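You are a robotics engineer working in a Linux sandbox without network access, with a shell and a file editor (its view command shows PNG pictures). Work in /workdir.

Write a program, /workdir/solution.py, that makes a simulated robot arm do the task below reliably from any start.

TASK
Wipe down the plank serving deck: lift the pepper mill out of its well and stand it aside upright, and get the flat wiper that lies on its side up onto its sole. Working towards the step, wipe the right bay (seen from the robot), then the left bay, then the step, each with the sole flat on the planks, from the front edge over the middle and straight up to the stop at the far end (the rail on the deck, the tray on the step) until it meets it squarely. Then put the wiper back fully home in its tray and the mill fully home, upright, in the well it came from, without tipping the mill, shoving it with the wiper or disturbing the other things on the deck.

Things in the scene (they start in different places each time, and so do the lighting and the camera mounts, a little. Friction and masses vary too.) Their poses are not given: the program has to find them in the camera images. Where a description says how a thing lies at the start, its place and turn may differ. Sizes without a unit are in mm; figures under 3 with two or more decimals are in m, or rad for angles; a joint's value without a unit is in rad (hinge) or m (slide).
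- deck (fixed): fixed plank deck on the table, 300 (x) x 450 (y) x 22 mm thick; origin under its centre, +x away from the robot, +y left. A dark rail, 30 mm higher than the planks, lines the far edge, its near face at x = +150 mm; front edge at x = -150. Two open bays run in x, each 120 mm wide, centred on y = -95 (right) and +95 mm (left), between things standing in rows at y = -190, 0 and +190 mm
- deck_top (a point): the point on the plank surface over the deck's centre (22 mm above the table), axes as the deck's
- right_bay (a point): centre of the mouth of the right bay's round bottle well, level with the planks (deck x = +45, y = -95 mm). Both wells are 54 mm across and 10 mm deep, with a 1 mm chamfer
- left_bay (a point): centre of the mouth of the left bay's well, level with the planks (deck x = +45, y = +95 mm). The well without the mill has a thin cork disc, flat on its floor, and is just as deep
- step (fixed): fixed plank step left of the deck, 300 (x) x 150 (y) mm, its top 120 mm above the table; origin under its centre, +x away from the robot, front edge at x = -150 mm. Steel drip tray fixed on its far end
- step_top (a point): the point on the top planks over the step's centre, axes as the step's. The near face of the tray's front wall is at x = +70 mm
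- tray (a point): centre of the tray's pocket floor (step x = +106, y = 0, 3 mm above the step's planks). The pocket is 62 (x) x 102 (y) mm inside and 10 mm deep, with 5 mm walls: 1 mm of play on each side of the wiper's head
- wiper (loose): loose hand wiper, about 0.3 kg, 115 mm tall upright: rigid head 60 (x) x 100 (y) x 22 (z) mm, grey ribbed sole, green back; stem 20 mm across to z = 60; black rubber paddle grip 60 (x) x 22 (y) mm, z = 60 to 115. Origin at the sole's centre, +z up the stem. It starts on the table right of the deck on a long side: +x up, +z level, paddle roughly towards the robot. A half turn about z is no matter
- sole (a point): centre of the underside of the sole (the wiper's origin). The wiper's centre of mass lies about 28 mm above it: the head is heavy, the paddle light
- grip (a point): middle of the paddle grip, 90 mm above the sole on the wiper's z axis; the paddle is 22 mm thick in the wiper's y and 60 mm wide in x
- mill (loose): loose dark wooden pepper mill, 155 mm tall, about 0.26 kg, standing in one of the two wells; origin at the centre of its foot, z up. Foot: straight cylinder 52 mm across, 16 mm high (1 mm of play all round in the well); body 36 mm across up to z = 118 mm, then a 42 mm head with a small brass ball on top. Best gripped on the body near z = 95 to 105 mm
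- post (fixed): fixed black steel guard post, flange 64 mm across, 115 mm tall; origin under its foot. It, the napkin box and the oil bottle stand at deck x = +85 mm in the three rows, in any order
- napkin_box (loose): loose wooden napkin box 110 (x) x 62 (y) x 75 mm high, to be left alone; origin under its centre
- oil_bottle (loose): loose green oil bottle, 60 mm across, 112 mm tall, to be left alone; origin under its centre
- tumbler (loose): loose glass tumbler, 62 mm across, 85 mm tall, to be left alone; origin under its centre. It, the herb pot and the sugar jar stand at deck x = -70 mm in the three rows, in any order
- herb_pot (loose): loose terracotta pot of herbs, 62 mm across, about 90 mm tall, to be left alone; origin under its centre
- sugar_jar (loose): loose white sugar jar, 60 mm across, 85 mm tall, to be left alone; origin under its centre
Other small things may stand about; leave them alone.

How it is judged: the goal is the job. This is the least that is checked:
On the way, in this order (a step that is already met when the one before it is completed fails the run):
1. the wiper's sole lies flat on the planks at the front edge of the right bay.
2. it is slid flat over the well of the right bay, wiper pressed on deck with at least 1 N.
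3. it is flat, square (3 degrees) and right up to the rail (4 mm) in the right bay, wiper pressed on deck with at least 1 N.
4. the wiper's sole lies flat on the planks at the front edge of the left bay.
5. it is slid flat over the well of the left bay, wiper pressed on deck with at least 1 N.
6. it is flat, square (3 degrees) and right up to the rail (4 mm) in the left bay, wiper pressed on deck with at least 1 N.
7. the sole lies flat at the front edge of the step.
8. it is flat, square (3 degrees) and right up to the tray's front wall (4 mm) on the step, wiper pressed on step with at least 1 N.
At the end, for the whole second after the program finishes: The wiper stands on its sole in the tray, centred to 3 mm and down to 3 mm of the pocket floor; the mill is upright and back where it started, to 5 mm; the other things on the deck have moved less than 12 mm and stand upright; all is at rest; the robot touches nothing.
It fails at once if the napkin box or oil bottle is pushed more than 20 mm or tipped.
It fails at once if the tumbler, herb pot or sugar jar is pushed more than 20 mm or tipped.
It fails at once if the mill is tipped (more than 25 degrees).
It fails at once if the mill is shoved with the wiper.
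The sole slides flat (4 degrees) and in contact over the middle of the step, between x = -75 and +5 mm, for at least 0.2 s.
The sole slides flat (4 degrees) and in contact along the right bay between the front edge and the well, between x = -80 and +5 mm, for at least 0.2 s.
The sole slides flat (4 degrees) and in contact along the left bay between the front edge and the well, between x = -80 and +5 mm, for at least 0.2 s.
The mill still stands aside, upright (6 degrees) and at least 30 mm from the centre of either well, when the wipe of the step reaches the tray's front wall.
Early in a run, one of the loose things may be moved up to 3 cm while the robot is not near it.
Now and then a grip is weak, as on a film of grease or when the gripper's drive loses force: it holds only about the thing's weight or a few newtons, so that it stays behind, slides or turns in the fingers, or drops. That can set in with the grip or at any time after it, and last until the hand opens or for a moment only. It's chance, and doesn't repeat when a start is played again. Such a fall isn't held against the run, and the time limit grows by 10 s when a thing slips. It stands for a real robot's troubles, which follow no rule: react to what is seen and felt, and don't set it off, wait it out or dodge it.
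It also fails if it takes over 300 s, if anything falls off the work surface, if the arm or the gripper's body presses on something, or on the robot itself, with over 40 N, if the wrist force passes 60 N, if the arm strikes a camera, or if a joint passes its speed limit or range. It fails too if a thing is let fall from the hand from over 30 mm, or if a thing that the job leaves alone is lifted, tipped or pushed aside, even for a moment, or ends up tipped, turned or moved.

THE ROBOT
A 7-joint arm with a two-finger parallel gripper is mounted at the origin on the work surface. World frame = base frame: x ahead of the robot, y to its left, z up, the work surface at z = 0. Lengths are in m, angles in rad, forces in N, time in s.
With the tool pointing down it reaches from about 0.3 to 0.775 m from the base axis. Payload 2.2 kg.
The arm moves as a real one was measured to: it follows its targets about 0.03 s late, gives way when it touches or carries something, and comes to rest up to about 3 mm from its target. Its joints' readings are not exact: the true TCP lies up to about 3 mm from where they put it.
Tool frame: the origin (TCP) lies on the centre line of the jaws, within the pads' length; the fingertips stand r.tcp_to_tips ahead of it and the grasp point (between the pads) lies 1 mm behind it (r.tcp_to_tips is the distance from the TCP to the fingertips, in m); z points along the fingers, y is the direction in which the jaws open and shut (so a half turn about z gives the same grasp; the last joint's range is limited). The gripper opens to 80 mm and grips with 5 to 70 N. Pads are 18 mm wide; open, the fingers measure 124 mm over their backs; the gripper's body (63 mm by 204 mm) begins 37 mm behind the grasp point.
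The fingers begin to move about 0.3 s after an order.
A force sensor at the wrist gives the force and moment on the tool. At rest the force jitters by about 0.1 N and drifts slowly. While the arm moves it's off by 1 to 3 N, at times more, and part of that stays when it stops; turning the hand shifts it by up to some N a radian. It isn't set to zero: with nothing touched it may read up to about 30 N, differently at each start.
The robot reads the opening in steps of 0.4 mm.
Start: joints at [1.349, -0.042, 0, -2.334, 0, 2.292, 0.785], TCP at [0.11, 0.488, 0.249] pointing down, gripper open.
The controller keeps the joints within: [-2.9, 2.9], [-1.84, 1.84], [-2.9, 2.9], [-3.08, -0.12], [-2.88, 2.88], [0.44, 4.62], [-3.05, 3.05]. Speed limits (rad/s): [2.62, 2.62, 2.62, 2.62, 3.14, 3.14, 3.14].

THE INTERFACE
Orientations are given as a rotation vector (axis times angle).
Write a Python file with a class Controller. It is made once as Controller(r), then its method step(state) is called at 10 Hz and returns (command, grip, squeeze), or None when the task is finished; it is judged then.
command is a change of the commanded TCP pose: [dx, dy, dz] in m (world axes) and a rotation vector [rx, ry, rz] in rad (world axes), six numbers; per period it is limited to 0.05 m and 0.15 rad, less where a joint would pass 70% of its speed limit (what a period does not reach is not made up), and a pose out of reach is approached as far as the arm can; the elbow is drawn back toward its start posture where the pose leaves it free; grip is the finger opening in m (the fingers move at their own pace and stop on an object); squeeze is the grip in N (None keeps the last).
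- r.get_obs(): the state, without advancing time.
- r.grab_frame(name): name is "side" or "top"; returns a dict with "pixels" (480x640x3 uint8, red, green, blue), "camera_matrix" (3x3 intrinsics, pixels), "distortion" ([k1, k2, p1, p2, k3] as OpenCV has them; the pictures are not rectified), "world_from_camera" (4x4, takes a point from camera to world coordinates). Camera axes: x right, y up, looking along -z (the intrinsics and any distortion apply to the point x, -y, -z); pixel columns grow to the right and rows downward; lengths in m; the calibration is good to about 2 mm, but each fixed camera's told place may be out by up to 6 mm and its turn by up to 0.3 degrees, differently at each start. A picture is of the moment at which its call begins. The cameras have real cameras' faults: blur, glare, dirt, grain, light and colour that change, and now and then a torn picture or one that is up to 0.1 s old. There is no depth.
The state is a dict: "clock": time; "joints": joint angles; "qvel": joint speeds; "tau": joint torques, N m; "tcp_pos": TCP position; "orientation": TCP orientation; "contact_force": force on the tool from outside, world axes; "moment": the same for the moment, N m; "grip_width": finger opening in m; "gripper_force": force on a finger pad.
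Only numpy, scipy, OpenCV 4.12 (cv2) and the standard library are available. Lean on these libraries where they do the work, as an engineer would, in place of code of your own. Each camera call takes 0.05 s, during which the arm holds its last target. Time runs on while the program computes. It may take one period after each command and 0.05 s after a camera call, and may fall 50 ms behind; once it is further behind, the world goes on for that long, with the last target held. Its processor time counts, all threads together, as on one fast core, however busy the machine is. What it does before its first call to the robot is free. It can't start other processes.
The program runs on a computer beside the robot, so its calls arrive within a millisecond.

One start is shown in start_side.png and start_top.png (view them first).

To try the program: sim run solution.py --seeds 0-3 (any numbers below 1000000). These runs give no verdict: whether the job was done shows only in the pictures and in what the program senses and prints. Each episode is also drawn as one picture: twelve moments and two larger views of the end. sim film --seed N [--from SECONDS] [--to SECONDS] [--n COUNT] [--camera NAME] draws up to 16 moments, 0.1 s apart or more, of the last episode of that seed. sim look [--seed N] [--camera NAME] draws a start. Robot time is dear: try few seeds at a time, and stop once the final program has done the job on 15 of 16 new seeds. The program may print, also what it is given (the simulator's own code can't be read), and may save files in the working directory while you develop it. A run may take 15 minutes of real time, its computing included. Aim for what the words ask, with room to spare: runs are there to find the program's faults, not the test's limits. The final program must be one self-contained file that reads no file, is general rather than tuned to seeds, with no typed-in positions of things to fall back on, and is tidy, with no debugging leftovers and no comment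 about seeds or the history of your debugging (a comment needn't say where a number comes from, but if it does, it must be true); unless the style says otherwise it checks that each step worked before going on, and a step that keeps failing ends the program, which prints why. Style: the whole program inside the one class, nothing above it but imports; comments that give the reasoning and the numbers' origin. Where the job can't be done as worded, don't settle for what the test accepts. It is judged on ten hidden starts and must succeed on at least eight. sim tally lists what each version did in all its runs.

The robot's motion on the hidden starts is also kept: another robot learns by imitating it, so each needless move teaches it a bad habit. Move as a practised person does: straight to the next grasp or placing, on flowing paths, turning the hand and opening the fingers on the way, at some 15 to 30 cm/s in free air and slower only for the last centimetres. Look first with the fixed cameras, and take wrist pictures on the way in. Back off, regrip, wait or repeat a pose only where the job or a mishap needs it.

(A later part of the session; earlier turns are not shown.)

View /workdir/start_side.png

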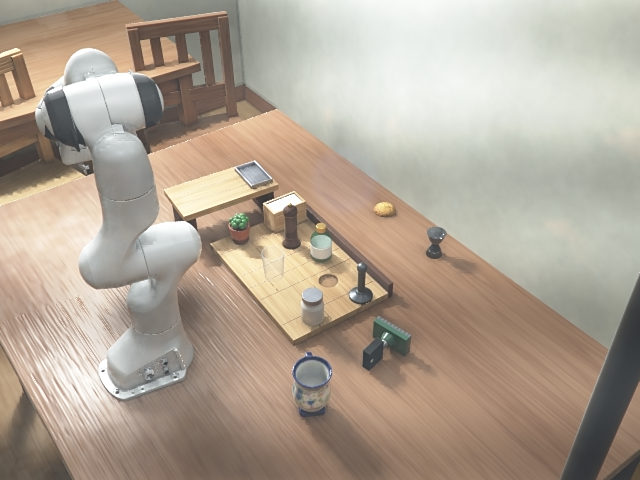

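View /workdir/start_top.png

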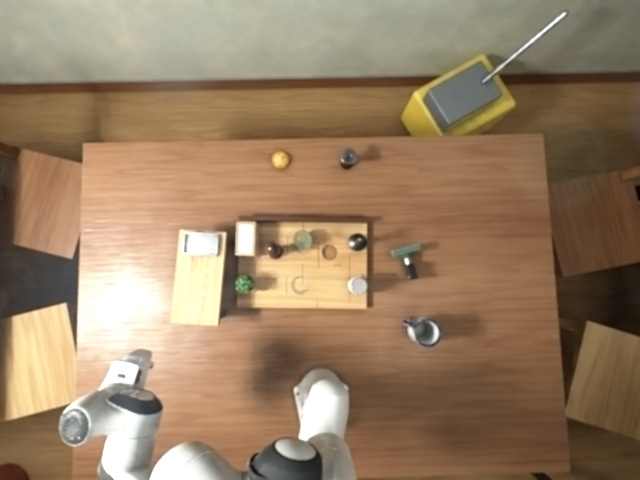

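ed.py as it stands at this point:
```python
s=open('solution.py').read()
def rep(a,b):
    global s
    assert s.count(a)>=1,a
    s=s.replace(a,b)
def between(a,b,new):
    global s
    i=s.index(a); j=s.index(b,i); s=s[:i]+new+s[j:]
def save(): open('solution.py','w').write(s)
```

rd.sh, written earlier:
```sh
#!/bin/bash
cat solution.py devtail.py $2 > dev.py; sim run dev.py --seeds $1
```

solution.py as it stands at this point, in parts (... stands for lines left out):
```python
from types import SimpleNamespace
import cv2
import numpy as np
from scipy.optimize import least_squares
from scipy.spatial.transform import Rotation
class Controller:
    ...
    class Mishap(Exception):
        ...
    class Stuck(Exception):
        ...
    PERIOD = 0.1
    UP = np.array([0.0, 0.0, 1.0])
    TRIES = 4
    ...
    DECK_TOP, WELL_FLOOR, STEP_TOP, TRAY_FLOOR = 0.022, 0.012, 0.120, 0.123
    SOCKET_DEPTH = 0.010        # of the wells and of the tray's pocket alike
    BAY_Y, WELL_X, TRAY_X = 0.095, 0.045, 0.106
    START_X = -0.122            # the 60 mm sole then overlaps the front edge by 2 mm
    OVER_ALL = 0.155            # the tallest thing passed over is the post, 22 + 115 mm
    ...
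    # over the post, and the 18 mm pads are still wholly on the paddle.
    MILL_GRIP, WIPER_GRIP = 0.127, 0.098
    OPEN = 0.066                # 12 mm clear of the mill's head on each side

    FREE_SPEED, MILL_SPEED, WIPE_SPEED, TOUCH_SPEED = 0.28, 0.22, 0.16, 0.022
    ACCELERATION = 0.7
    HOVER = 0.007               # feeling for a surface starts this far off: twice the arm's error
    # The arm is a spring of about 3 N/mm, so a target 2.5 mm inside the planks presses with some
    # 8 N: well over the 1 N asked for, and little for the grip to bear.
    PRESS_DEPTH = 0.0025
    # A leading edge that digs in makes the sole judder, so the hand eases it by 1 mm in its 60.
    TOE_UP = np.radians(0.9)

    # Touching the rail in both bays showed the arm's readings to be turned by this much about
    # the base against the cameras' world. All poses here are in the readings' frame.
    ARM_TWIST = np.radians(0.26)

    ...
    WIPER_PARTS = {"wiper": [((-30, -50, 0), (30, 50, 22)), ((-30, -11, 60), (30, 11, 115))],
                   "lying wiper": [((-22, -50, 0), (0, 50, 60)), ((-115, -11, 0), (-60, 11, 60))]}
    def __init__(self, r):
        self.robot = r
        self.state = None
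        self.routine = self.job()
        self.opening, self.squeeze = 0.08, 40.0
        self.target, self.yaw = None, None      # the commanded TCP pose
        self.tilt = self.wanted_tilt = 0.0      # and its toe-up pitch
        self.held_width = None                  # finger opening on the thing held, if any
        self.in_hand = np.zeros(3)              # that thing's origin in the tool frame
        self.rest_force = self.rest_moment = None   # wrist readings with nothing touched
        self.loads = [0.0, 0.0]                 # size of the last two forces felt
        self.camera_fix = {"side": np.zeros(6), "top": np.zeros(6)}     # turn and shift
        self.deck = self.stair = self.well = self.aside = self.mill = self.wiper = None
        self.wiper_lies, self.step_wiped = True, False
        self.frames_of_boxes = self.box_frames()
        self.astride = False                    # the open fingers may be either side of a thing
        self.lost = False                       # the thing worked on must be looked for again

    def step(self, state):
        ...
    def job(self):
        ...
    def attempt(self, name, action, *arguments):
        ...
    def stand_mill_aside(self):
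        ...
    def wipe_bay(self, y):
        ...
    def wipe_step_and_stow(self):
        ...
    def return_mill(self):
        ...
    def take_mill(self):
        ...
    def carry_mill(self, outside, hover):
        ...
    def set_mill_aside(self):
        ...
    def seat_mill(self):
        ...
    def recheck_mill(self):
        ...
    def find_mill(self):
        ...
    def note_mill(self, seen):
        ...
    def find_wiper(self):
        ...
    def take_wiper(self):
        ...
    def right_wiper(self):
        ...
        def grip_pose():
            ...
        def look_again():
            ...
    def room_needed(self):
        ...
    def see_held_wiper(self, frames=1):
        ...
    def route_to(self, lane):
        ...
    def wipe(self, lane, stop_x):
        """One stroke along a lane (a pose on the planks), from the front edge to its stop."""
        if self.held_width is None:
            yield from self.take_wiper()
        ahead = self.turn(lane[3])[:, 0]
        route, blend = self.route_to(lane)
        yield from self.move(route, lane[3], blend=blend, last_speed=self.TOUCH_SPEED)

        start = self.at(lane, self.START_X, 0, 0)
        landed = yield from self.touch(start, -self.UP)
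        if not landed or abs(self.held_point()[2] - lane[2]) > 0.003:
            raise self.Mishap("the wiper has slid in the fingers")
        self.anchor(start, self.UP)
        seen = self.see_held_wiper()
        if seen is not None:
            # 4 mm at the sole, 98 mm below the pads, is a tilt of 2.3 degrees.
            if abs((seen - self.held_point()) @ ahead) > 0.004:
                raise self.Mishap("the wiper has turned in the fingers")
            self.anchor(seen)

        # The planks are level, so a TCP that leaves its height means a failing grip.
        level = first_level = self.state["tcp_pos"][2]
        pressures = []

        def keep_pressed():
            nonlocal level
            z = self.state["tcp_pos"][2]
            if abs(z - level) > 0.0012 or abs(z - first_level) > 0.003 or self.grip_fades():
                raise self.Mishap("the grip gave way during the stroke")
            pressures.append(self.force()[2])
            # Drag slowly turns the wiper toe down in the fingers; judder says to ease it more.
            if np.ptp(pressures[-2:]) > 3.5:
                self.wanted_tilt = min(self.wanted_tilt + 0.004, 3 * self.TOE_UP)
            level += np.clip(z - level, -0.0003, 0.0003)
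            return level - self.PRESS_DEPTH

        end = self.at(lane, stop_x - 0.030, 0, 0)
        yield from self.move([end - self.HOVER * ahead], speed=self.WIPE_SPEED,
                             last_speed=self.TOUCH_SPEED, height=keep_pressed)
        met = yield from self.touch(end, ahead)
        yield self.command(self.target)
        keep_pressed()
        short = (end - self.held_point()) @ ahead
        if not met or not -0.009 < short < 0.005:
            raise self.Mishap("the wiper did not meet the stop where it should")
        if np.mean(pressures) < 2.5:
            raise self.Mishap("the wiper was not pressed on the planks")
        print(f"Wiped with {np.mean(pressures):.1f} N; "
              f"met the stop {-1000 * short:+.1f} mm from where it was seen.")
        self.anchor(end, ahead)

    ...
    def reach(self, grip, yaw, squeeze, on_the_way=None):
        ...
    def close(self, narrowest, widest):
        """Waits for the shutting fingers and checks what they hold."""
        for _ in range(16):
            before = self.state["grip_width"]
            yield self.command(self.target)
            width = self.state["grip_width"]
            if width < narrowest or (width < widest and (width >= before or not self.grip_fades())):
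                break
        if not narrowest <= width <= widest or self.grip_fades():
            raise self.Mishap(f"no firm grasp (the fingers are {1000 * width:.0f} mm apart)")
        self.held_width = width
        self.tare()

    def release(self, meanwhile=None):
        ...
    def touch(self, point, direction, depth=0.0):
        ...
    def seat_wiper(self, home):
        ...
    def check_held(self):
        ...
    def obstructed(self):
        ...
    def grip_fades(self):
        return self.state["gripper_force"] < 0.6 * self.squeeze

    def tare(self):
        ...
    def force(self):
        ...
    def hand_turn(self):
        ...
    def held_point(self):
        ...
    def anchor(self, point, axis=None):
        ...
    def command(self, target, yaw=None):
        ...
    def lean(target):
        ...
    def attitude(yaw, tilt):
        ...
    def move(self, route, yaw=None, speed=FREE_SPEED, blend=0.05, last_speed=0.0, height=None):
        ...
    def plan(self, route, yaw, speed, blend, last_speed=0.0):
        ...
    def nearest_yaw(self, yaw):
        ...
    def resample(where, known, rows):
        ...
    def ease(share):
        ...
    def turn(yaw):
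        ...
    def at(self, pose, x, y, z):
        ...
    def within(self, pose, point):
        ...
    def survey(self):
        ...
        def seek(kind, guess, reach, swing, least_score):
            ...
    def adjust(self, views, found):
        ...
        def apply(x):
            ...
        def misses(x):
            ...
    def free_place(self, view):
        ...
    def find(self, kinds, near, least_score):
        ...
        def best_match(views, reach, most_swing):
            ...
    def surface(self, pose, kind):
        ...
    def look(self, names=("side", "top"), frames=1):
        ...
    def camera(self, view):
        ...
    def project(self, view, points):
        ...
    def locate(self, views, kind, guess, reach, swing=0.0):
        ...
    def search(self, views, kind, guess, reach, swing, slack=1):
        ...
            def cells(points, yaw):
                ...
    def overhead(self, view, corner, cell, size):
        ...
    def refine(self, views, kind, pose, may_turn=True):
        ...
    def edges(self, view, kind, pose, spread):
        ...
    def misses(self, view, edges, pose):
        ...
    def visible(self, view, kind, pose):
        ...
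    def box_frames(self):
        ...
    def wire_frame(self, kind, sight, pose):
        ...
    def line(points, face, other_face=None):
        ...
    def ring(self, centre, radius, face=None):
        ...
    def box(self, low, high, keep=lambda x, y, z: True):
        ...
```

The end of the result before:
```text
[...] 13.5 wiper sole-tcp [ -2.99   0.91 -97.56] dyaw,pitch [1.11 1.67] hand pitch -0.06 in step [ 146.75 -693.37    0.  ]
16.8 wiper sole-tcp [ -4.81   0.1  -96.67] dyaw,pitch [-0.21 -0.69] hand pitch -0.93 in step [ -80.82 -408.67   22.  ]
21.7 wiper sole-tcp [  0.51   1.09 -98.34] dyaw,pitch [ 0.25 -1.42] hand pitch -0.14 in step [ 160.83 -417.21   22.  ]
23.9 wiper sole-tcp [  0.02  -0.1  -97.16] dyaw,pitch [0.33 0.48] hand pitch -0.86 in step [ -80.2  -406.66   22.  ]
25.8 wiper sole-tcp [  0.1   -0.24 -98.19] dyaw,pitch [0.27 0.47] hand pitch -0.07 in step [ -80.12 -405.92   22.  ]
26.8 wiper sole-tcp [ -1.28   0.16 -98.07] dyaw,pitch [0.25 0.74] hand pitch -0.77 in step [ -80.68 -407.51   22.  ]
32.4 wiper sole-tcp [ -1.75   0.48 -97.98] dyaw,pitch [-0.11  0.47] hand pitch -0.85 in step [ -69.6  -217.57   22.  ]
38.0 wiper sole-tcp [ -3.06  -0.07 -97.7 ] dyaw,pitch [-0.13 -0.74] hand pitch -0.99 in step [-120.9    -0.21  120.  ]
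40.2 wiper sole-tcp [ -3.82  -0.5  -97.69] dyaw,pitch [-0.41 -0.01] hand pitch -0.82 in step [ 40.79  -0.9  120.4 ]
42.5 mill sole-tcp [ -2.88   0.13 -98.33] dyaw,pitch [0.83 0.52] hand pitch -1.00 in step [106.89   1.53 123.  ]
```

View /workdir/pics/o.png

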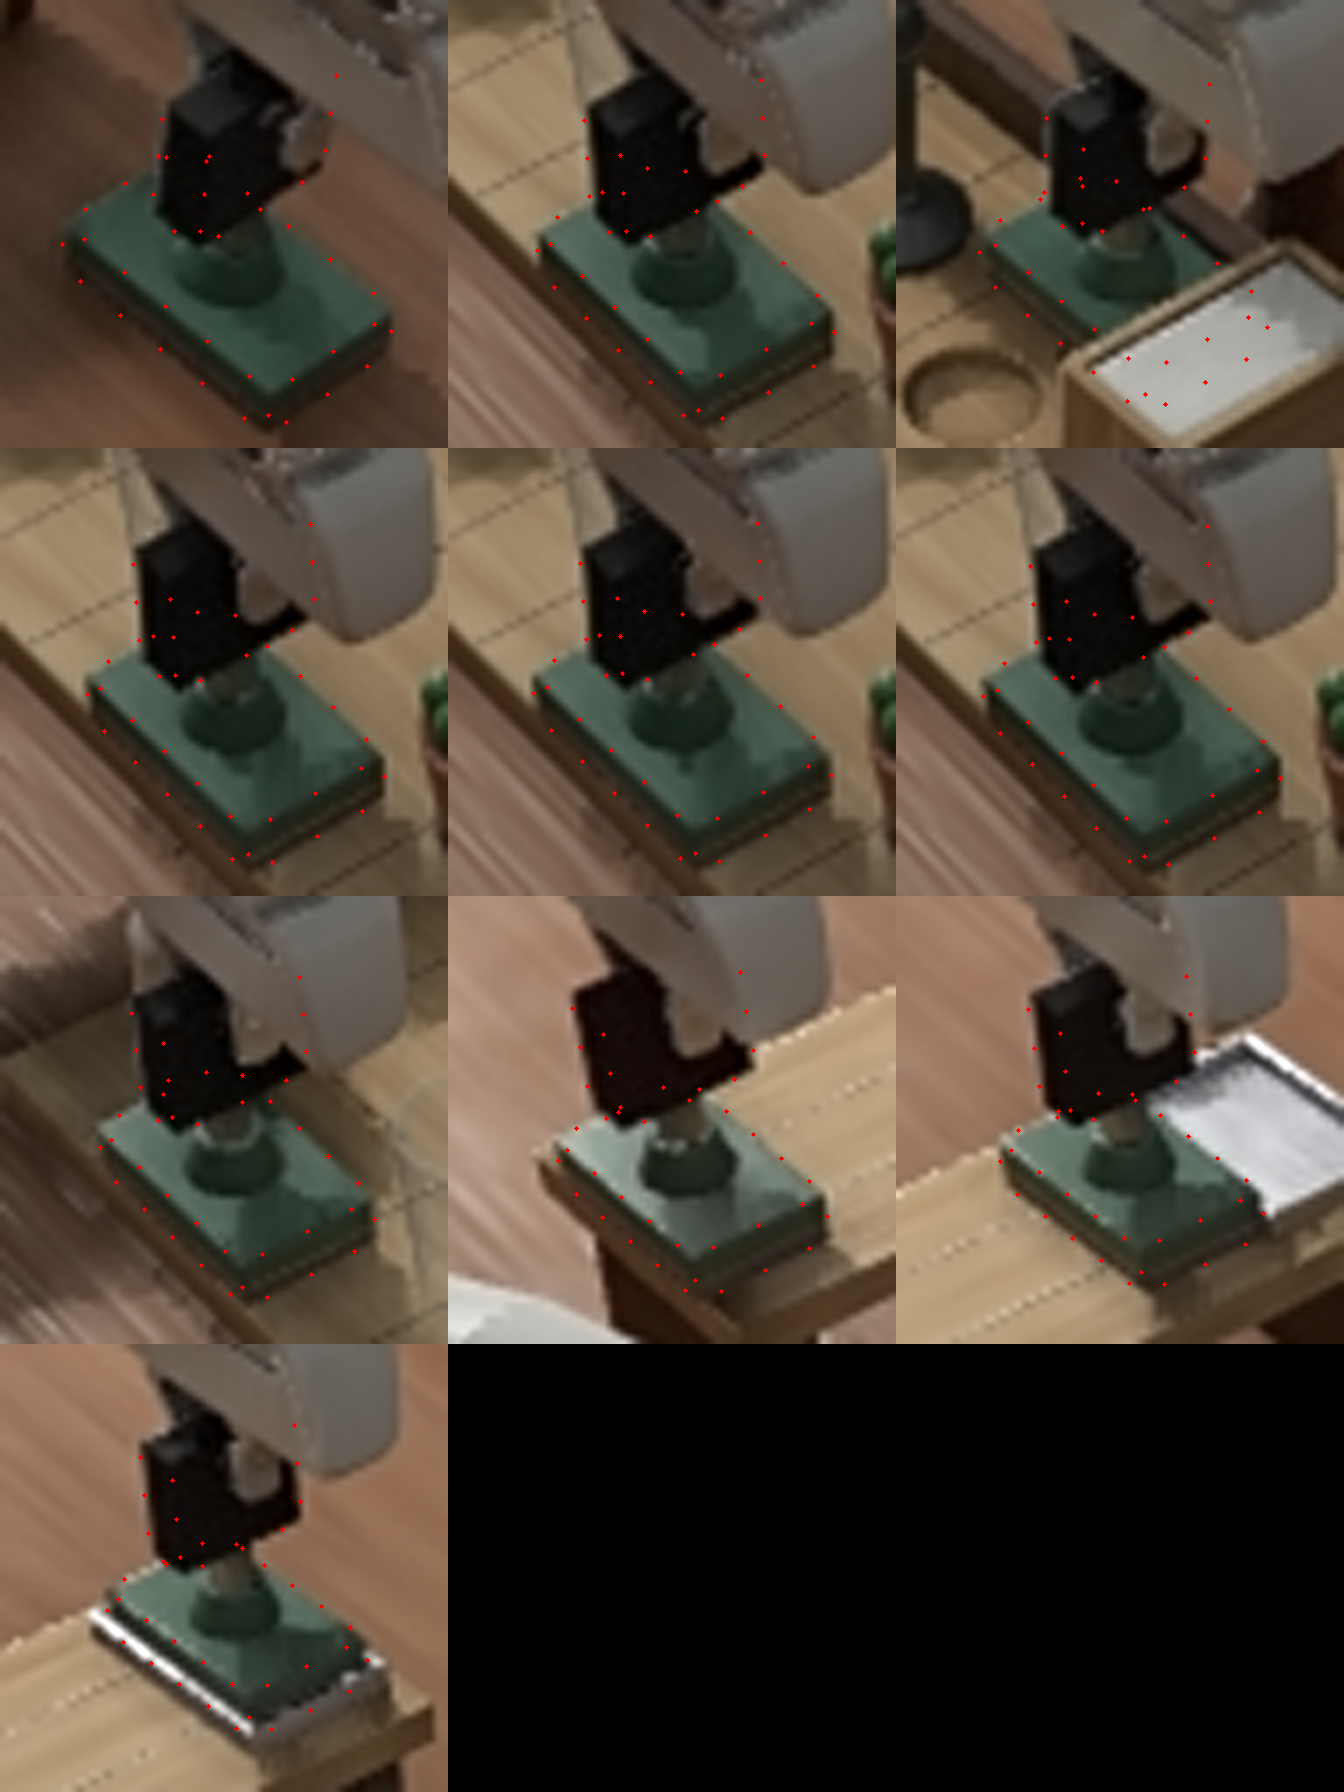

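```bash
cd /workdir && cat > gf.py <<'E'
import pickle,glob,numpy as np
for fn in sorted(glob.glob('logs/*.pkl')):
  try: log,fr,info=pickle.load(open(fn,'rb'))
  except Exception: continue
  if not log or 'sq' not in log[0]: continue
  ev=[];prev=False
  for a,l in zip(log,log[1:]):
    if l['tag'] in('move','touch','wipe','seat_wiper','right_wiper') and l['op']==0 and a['op']==0 and l['grip_width']>.018:
      r=l['gripper_force']/l['sq']
      if abs(r-1)>.025: ev.append((round(l['clock'],1),l['tag'][:5],l['sq'],round(r,2)))
  print(fn[5:17],round(log[-1]['clock']),len(ev),ev[:2],ev[-1:] )
E
python3 gf.py
```

```text
179922246322 25 0 [] []
179922247035 39 0 [] []
179922258375 17 0 [] []
179922259685 22 0 [] []
179922259984 40 0 [] []
179922260766 49 22 [(34.4, 'move', 40.0, 1.05), (34.5, 'move', 40.0, 1.05)] [(36.5, 'touch', 40.0, 1.05)]
179922280693 39 0 [] []
179922281627 42 3 [(13.5, 'move', 70.0, 0.39), (13.6, 'move', 70.0, 0.37)] [(13.7, 'move', 70.0, 0.36)]
179922284446 76 0 [] []
179922284454 78 0 [] []
179922305499 42 0 [] []
179922305575 41 0 [] []
179922305888 44 6 [(13.7, 'touch', 70.0, 0.2), (13.8, 'touch', 70.0, 0.18)] [(14.2, 'touch', 70.0, 0.18)]
179922305938 44 1 [(15.1, 'move', 70.0, 0.38)] [(15.1, 'move', 70.0, 0.38)]
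179922308370 40 0 [] []
179922308539 41 0 [] []
179922321248 40 0 [] []
179922321934 44 0 [] []
179922325057 40 0 [] []
179922325081 40 0 [] []
179922325137 40 1 [(11.9, 'right', 5.0, 0.97)] [(11.9, 'right', 5.0, 0.97)]
179922351617 39 0 [] []
179922351730 41 0 [] []
179922352695 58 0 [] []
179922354575 63 2 [(11.9, 'right', 5.0, 0.97), (29.6, 'right', 5.0, 0.97)] [(29.6, 'right', 5.0, 0.97)]
179922366315 43 0 [] []
179922366375 44 0 [] []
179922366375 43 0 [] []
179922366460 44 1 [(11.9, 'right', 5.0, 0.97)] [(11.9, 'right', 5.0, 0.97)]
179922374131 49 0 [] []
179922374924 53 1 [(14.8, 'move', 70.0, 0.0)] [(14.8, 'move', 70.0, 0.0)]
179922374963 55 3 [(14.3, 'touch', 70.0, 0.31), (14.4, 'touch', 70.0, 0.29)] [(40.4, 'move', 40.0, 0.0)]
179922375369 56 0 [] []
179922386692 9 1 [(5.9, 'move', 40.0, 0.0)] [(5.9, 'move', 40.0, 0.0)]
179922387571 26 1 [(21.9, 'move', 70.0, 0.01)] [(21.9, 'move', 70.0, 0.01)]
179922389389 53 1 [(32.1, 'touch', 70.0, 0.0)] [(32.1, 'touch', 70.0, 0.0)]
179922403122 40 0 [] []
179922403130 40 0 [] []
179922404257 50 32 [(14.1, 'move', 70.0, 0.83), (14.2, 'move', 70.0, 0.83)] [(23.8, 'touch', 70.0, 0.3)]
```

```bash
cd /workdir && cat > e6.py <<'E'
from ed import *
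between('''            # Drag slowly turns the wiper''','''            level += np.clip''','''            if np.count_nonzero(np.abs(np.diff(pressures)) > 4.0) > 3:
                self.press_depth -= 0.0005
                raise self.Mishap("the sole judders, so the wiper has turned toe down")
''')
rep("level - self.PRESS_DEPTH","level - self.press_depth")
between('''    # The arm is a spring of about 3''','''    # A leading edge''','''    # The arm is a spring of about 2 N/mm, so a target 1.5 mm inside the planks adds 3 N to the
    # wiper's own 3. With 9 N in all, the drag can turn the paddle between the pads.
    PRESS_DEPTH = 0.0015
''')
rep('''        self.wiper_lies, self.step_wiped = True, False
''','''        self.wiper_lies, self.step_wiped = True, False
        self.press_depth = self.PRESS_DEPTH
''')
rep('''        return self.state["gripper_force"] < 0.6 * self.squeeze''','''        """A sound grip's pad force keeps within 5% of the order."""
        return self.state["gripper_force"] < 0.9 * self.squeeze''')
between('''        for _ in range(16):
            before''','''        if not narrowest <= width''','''        stalls = 0
        for _ in range(16):
            before = self.state["grip_width"]
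            yield self.command(self.target)
            width = self.state["grip_width"]
            stalls = stalls + 1 if before <= width < widest else 0
            if width < narrowest or stalls > 1 or (width < widest and not self.grip_fades()):
                break
''')
rep("if np.mean(pressures) < 2.5:","if np.mean(pressures) < 2.0:")
save()
E
python3 e6.py; ./rd.sh 18-21 | grep -v "drawn\|done$\|lying"
```

```text
seed 18: ran (54.67 s, 5.52 s of it while the program computed)
  peaks (forces smoothed over 0.04 s; joint_speed as a share of its limit): {'wrist_N': 8.89, 'joint_speed': 0.39}
  printed:
       . deck [ 0.51   0.054  0.    -0.079] step [ 0.503  0.378  0.    -0.072] wiper [ 0.091 -0.374  0.   ] 0.23 well [0.045 0.095 0.012] aside [0.21 0.06 0.  ]
    12.1 s, right bay: the wiper jammed or slipped on its way up
       . 12.9 wiper 1 score 0.12 d [39.  40.2  0.  -8.5] hand [0. 0. 0.]
       . 16.5 wiper 2 score 0.22 d [-116.8  -31.6    0.   -47.2] hand [0. 0. 0.]
       . 16.5 wiper 2 score 0.21 d [  1.1 156.9   0.   37.7] hand [0. 0. 0.]
       . 26.7 wiper 1 score 0.60 d [0.1 3.3 0.  0. ] hand [-4.2  1.  97.8]
       . 30.1 wiper 1 score 0.38 d [-1.1 -1.4  0.   0. ] hand [-3.6 -2.2 97.4]
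       . tilt 0.90 stroke Fz 5.0 sd 0.3 min 4.3 mu 0.24 cop -31
    Wiped with 5.5 N; met the stop +1.0 mm from where it was seen.
       . 35.6 wiper 1 score 0.36 d [ 0.7 -0.   0.   0. ] hand [-5.5 -0.8 97.4]
       . tilt 0.90 stroke Fz 5.3 sd 0.3 min 4.6 mu 0.28 cop -11
    Wiped with 5.7 N; met the stop +0.8 mm from where it was seen.
       . 41.3 wiper 1 score 0.35 d [ 2.1 -0.8  0.   0. ] hand [-5.6 -0.9 97.5]
       . tilt 0.90 stroke Fz 5.8 sd 0.7 min 4.6 mu 0.27 cop -20
    Wiped with 6.0 N; met the stop +2.2 mm from where it was seen.
       . 43.4 wiper 1 score 0.34 d [-0.9 -0.9  0.   0. ] hand [-3.6 -0.2 97.5]
       . seat True 0.9 s [0.8 0.1 0.5] [ 0.  -0.9  6.1]
       . 45.7 mill 2 score 0.45 d [-0.1  0.8  0.   0. ] hand [0. 0. 0.]
       . seat mill 0.9 s [ 0.7  0.6 -0.4] [-0.6 -0.1  5.4]
       . 53.3 mill 1 score 0.50 d [-1.1 -2.1  0.   0. ] hand [0. 0. 0.]
    Finished.
    logs/1799224197016576710.pkl q4min -2.85 q4max -1.40
seed 19: ran (53.38 s, 1.18 s of it while the program computed)
  peaks (forces smoothed over 0.04 s; joint_speed as a share of its limit): {'wrist_N': 9.14, 'joint_speed': 0.44}
  printed:
       . deck [ 0.553  0.021  0.    -0.08 ] step [ 0.514  0.35   0.    -0.079] wiper [ 0.067 -0.345  0.   ] 0.1 well [ 0.045 -0.095  0.012] aside [-0.24 -0.15  0.  ]
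       . 14.1 wiper 1 score 0.67 d [6.8 4.1 0.  0. ] hand [-4.1  1.  97.4]
       . 17.3 wiper 1 score 0.54 d [-1.8 -0.8  0.   0. ] hand [ 2.8 -2.9 96.8]
       . tilt 0.90 stroke Fz 4.8 sd 1.1 min 1.8 mu 0.28 cop 27
    20.4 s, right bay: the wiper did not meet the stop where it should
       . 21.0 wiper 1 score 0.47 d [-15.5   1.5   0.   -0.1] hand [0. 0. 0.]
       . 21.0 wiper 1 score 0.51 d [ 0.9 21.   0.  -0.2] hand [0. 0. 0.]
       . 22.4 wiper 1 score 0.45 d [-0.   2.5  0.   0. ] hand [ 0.1  0.1 97.7]
       . 24.6 wiper 1 score 0.58 d [-0.6 -0.1  0.   0. ] hand [-0.1 -2.3 97.3]
       . tilt 0.90 stroke Fz 5.1 sd 0.4 min 4.2 mu 0.31 cop -18
    Wiped with 5.5 N; met the stop +1.2 mm from where it was seen.
       . 30.1 wiper 1 score 0.50 d [ 0.8 -0.6  0.   0. ] hand [-1.9 -2.2 97.3]
       . tilt 0.90 stroke Fz 5.1 sd 0.5 min 4.0 mu 0.32 cop -9
    Wiped with 5.5 N; met the stop +1.5 mm from where it was seen.
       . 35.8 wiper 1 score 0.50 d [ 0.9 -0.6  0.   0. ] hand [-2.5 -1.6 97.4]
       . tilt 0.90 stroke Fz 5.7 sd 0.5 min 4.9 mu 0.29 cop -19
    Wiped with 5.9 N; met the stop +1.7 mm from where it was seen.
       . 37.9 wiper 1 score 0.59 d [-1.1  0.1  0.   0. ] hand [-1.4 -1.1 97.4]
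       . seat True 0.9 s [0.8 0.1 0.5] [ 0.2 -0.9  6.3]
       . 40.2 mill 2 score 0.66 d [-0.1  0.3  0.   0. ] hand [0. 0. 0.]
       . 48.2 held mill 1 score 0.49 d [-0.3  1.6  0.   0. ] hand [7.000e-01 1.000e-01 1.279e+02]
       . seat mill 3.8 s [2.7 0.4 0.1] [-1.5  0.1  7.3]
       . 52.0 mill 1 score 0.48 d [-0.3 -2.2  0.   0. ] hand [0. 0. 0.]
    Finished.
    logs/1799224188928382148.pkl q4min -2.98 q4max -1.47
seed 20: ran (41.68 s, 0.97 s of it while the program computed)
  peaks (forces smoothed over 0.04 s; joint_speed as a share of its limit): {'wrist_N': 13.81, 'joint_speed': 0.42}
  printed:
       . deck [ 0.439 -0.028  0.     0.011] step [0.375 0.287 0.    0.057] wiper [ 0.087 -0.372  0.   ] 0.01 well [ 0.045 -0.095  0.012] aside [ 0.21  -0.095  0.   ]
       . 13.4 wiper 1 score 0.66 d [1.3 2.  0.  0. ] hand [-4.3  1.  97.6]
       . 16.8 wiper 1 score 0.60 d [-1.2 -0.8  0.   0. ] hand [-3.  -0.9 97.1]
       . tilt 0.90 stroke Fz 5.8 sd 0.3 min 5.3 mu 0.31 cop -19
    Wiped with 6.2 N; met the stop +1.1 mm from where it was seen.
       . 22.3 wiper 1 score 0.59 d [0.6 0.3 0.  0. ] hand [-5.3 -0.1 97. ]
       . tilt 0.90 stroke Fz 6.0 sd 0.5 min 5.1 mu 0.29 cop -30
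    Wiped with 6.7 N; met the stop +1.0 mm from where it was seen.
       . 27.9 wiper 1 score 0.56 d [ 0.1 -0.5  0.   0. ] hand [-5.7 -0.5 96.7]
       . tilt 0.90 stroke Fz 6.9 sd 0.8 min 5.9 mu 0.25 cop -29
    Wiped with 7.1 N; met the stop +1.6 mm from where it was seen.
       . 30.0 wiper 1 score 0.62 d [-1.3 -0.5  0.   0. ] hand [-5.2  0.  96.7]
       . seat True 0.9 s [ 0.9 -0.1  0.5] [ 0.  -0.9  6.7]
       . 32.3 mill 2 score 0.50 d [-0.6  0.1  0.   0. ] hand [0. 0. 0.]
       . seat mill 0.9 s [ 1.1 -0.4 -0.2] [-0.6 -0.1  5.9]
       . 40.3 mill 1 score 0.47 d [-0.3 -1.6  0.   0. ] hand [0. 0. 0.]
    Finished.
    logs/1799224175530319113.pkl q4min -3.03 q4max -1.63
seed 21: ran (41.58 s, 0.98 s of it while the program computed)
  peaks (forces smoothed over 0.04 s; joint_speed as a share of its limit): {'wrist_N': 11.81, 'joint_speed': 0.36}
  printed:
       . deck [ 0.437  0.033  0.    -0.08 ] step [ 0.414  0.366  0.    -0.12 ] wiper [ 0.051 -0.373  0.   ] 0.02 well [ 0.045 -0.095  0.012] aside [ 0.21  -0.095  0.   ]
       . 13.3 wiper 1 score 0.52 d [4.  2.2 0.  0. ] hand [-4.1  1.  97.7]
       . 16.6 wiper 1 score 0.48 d [ 0.2 -0.2  0.   0. ] hand [-0.2 -1.3 97.4]
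       . tilt 0.90 stroke Fz 5.2 sd 0.4 min 4.7 mu 0.31 cop -20
    Wiped with 5.9 N; met the stop +0.7 mm from where it was seen.
       . 22.1 wiper 1 score 0.40 d [1.2 0.7 0.  0. ] hand [-0.7 -1.2 97.4]
       . tilt 0.90 stroke Fz 5.2 sd 0.4 min 4.6 mu 0.31 cop -24
    Wiped with 5.8 N; met the stop +0.8 mm from where it was seen.
       . 27.8 wiper 1 score 0.50 d [ 1.3 -0.4  0.   0. ] hand [-0.3 -1.9 97.4]
       . tilt 0.90 stroke Fz 5.2 sd 0.4 min 4.4 mu 0.33 cop -20
    Wiped with 5.5 N; met the stop +1.6 mm from where it was seen.
       . 29.9 wiper 1 score 0.61 d [-1.2 -0.5  0.   0. ] hand [ 1.5 -1.7 97.4]
       . seat True 0.9 s [0.8 0.  0.5] [-0.2 -1.2  6.4]
       . 32.2 mill 2 score 0.53 d [-1.3 -0.8  0.   0. ] hand [0. 0. 0.]
       . seat mill 0.9 s [ 1.2 -0.3 -0.2] [-0.7 -0.1  5.9]
       . 40.2 mill 1 score 0.61 d [-0.5 -2.1  0.   0. ] hand [0. 0. 0.]
    Finished.
    logs/1799224176917533100.pkl q4min -3.04 q4max -1.84
4 run
```

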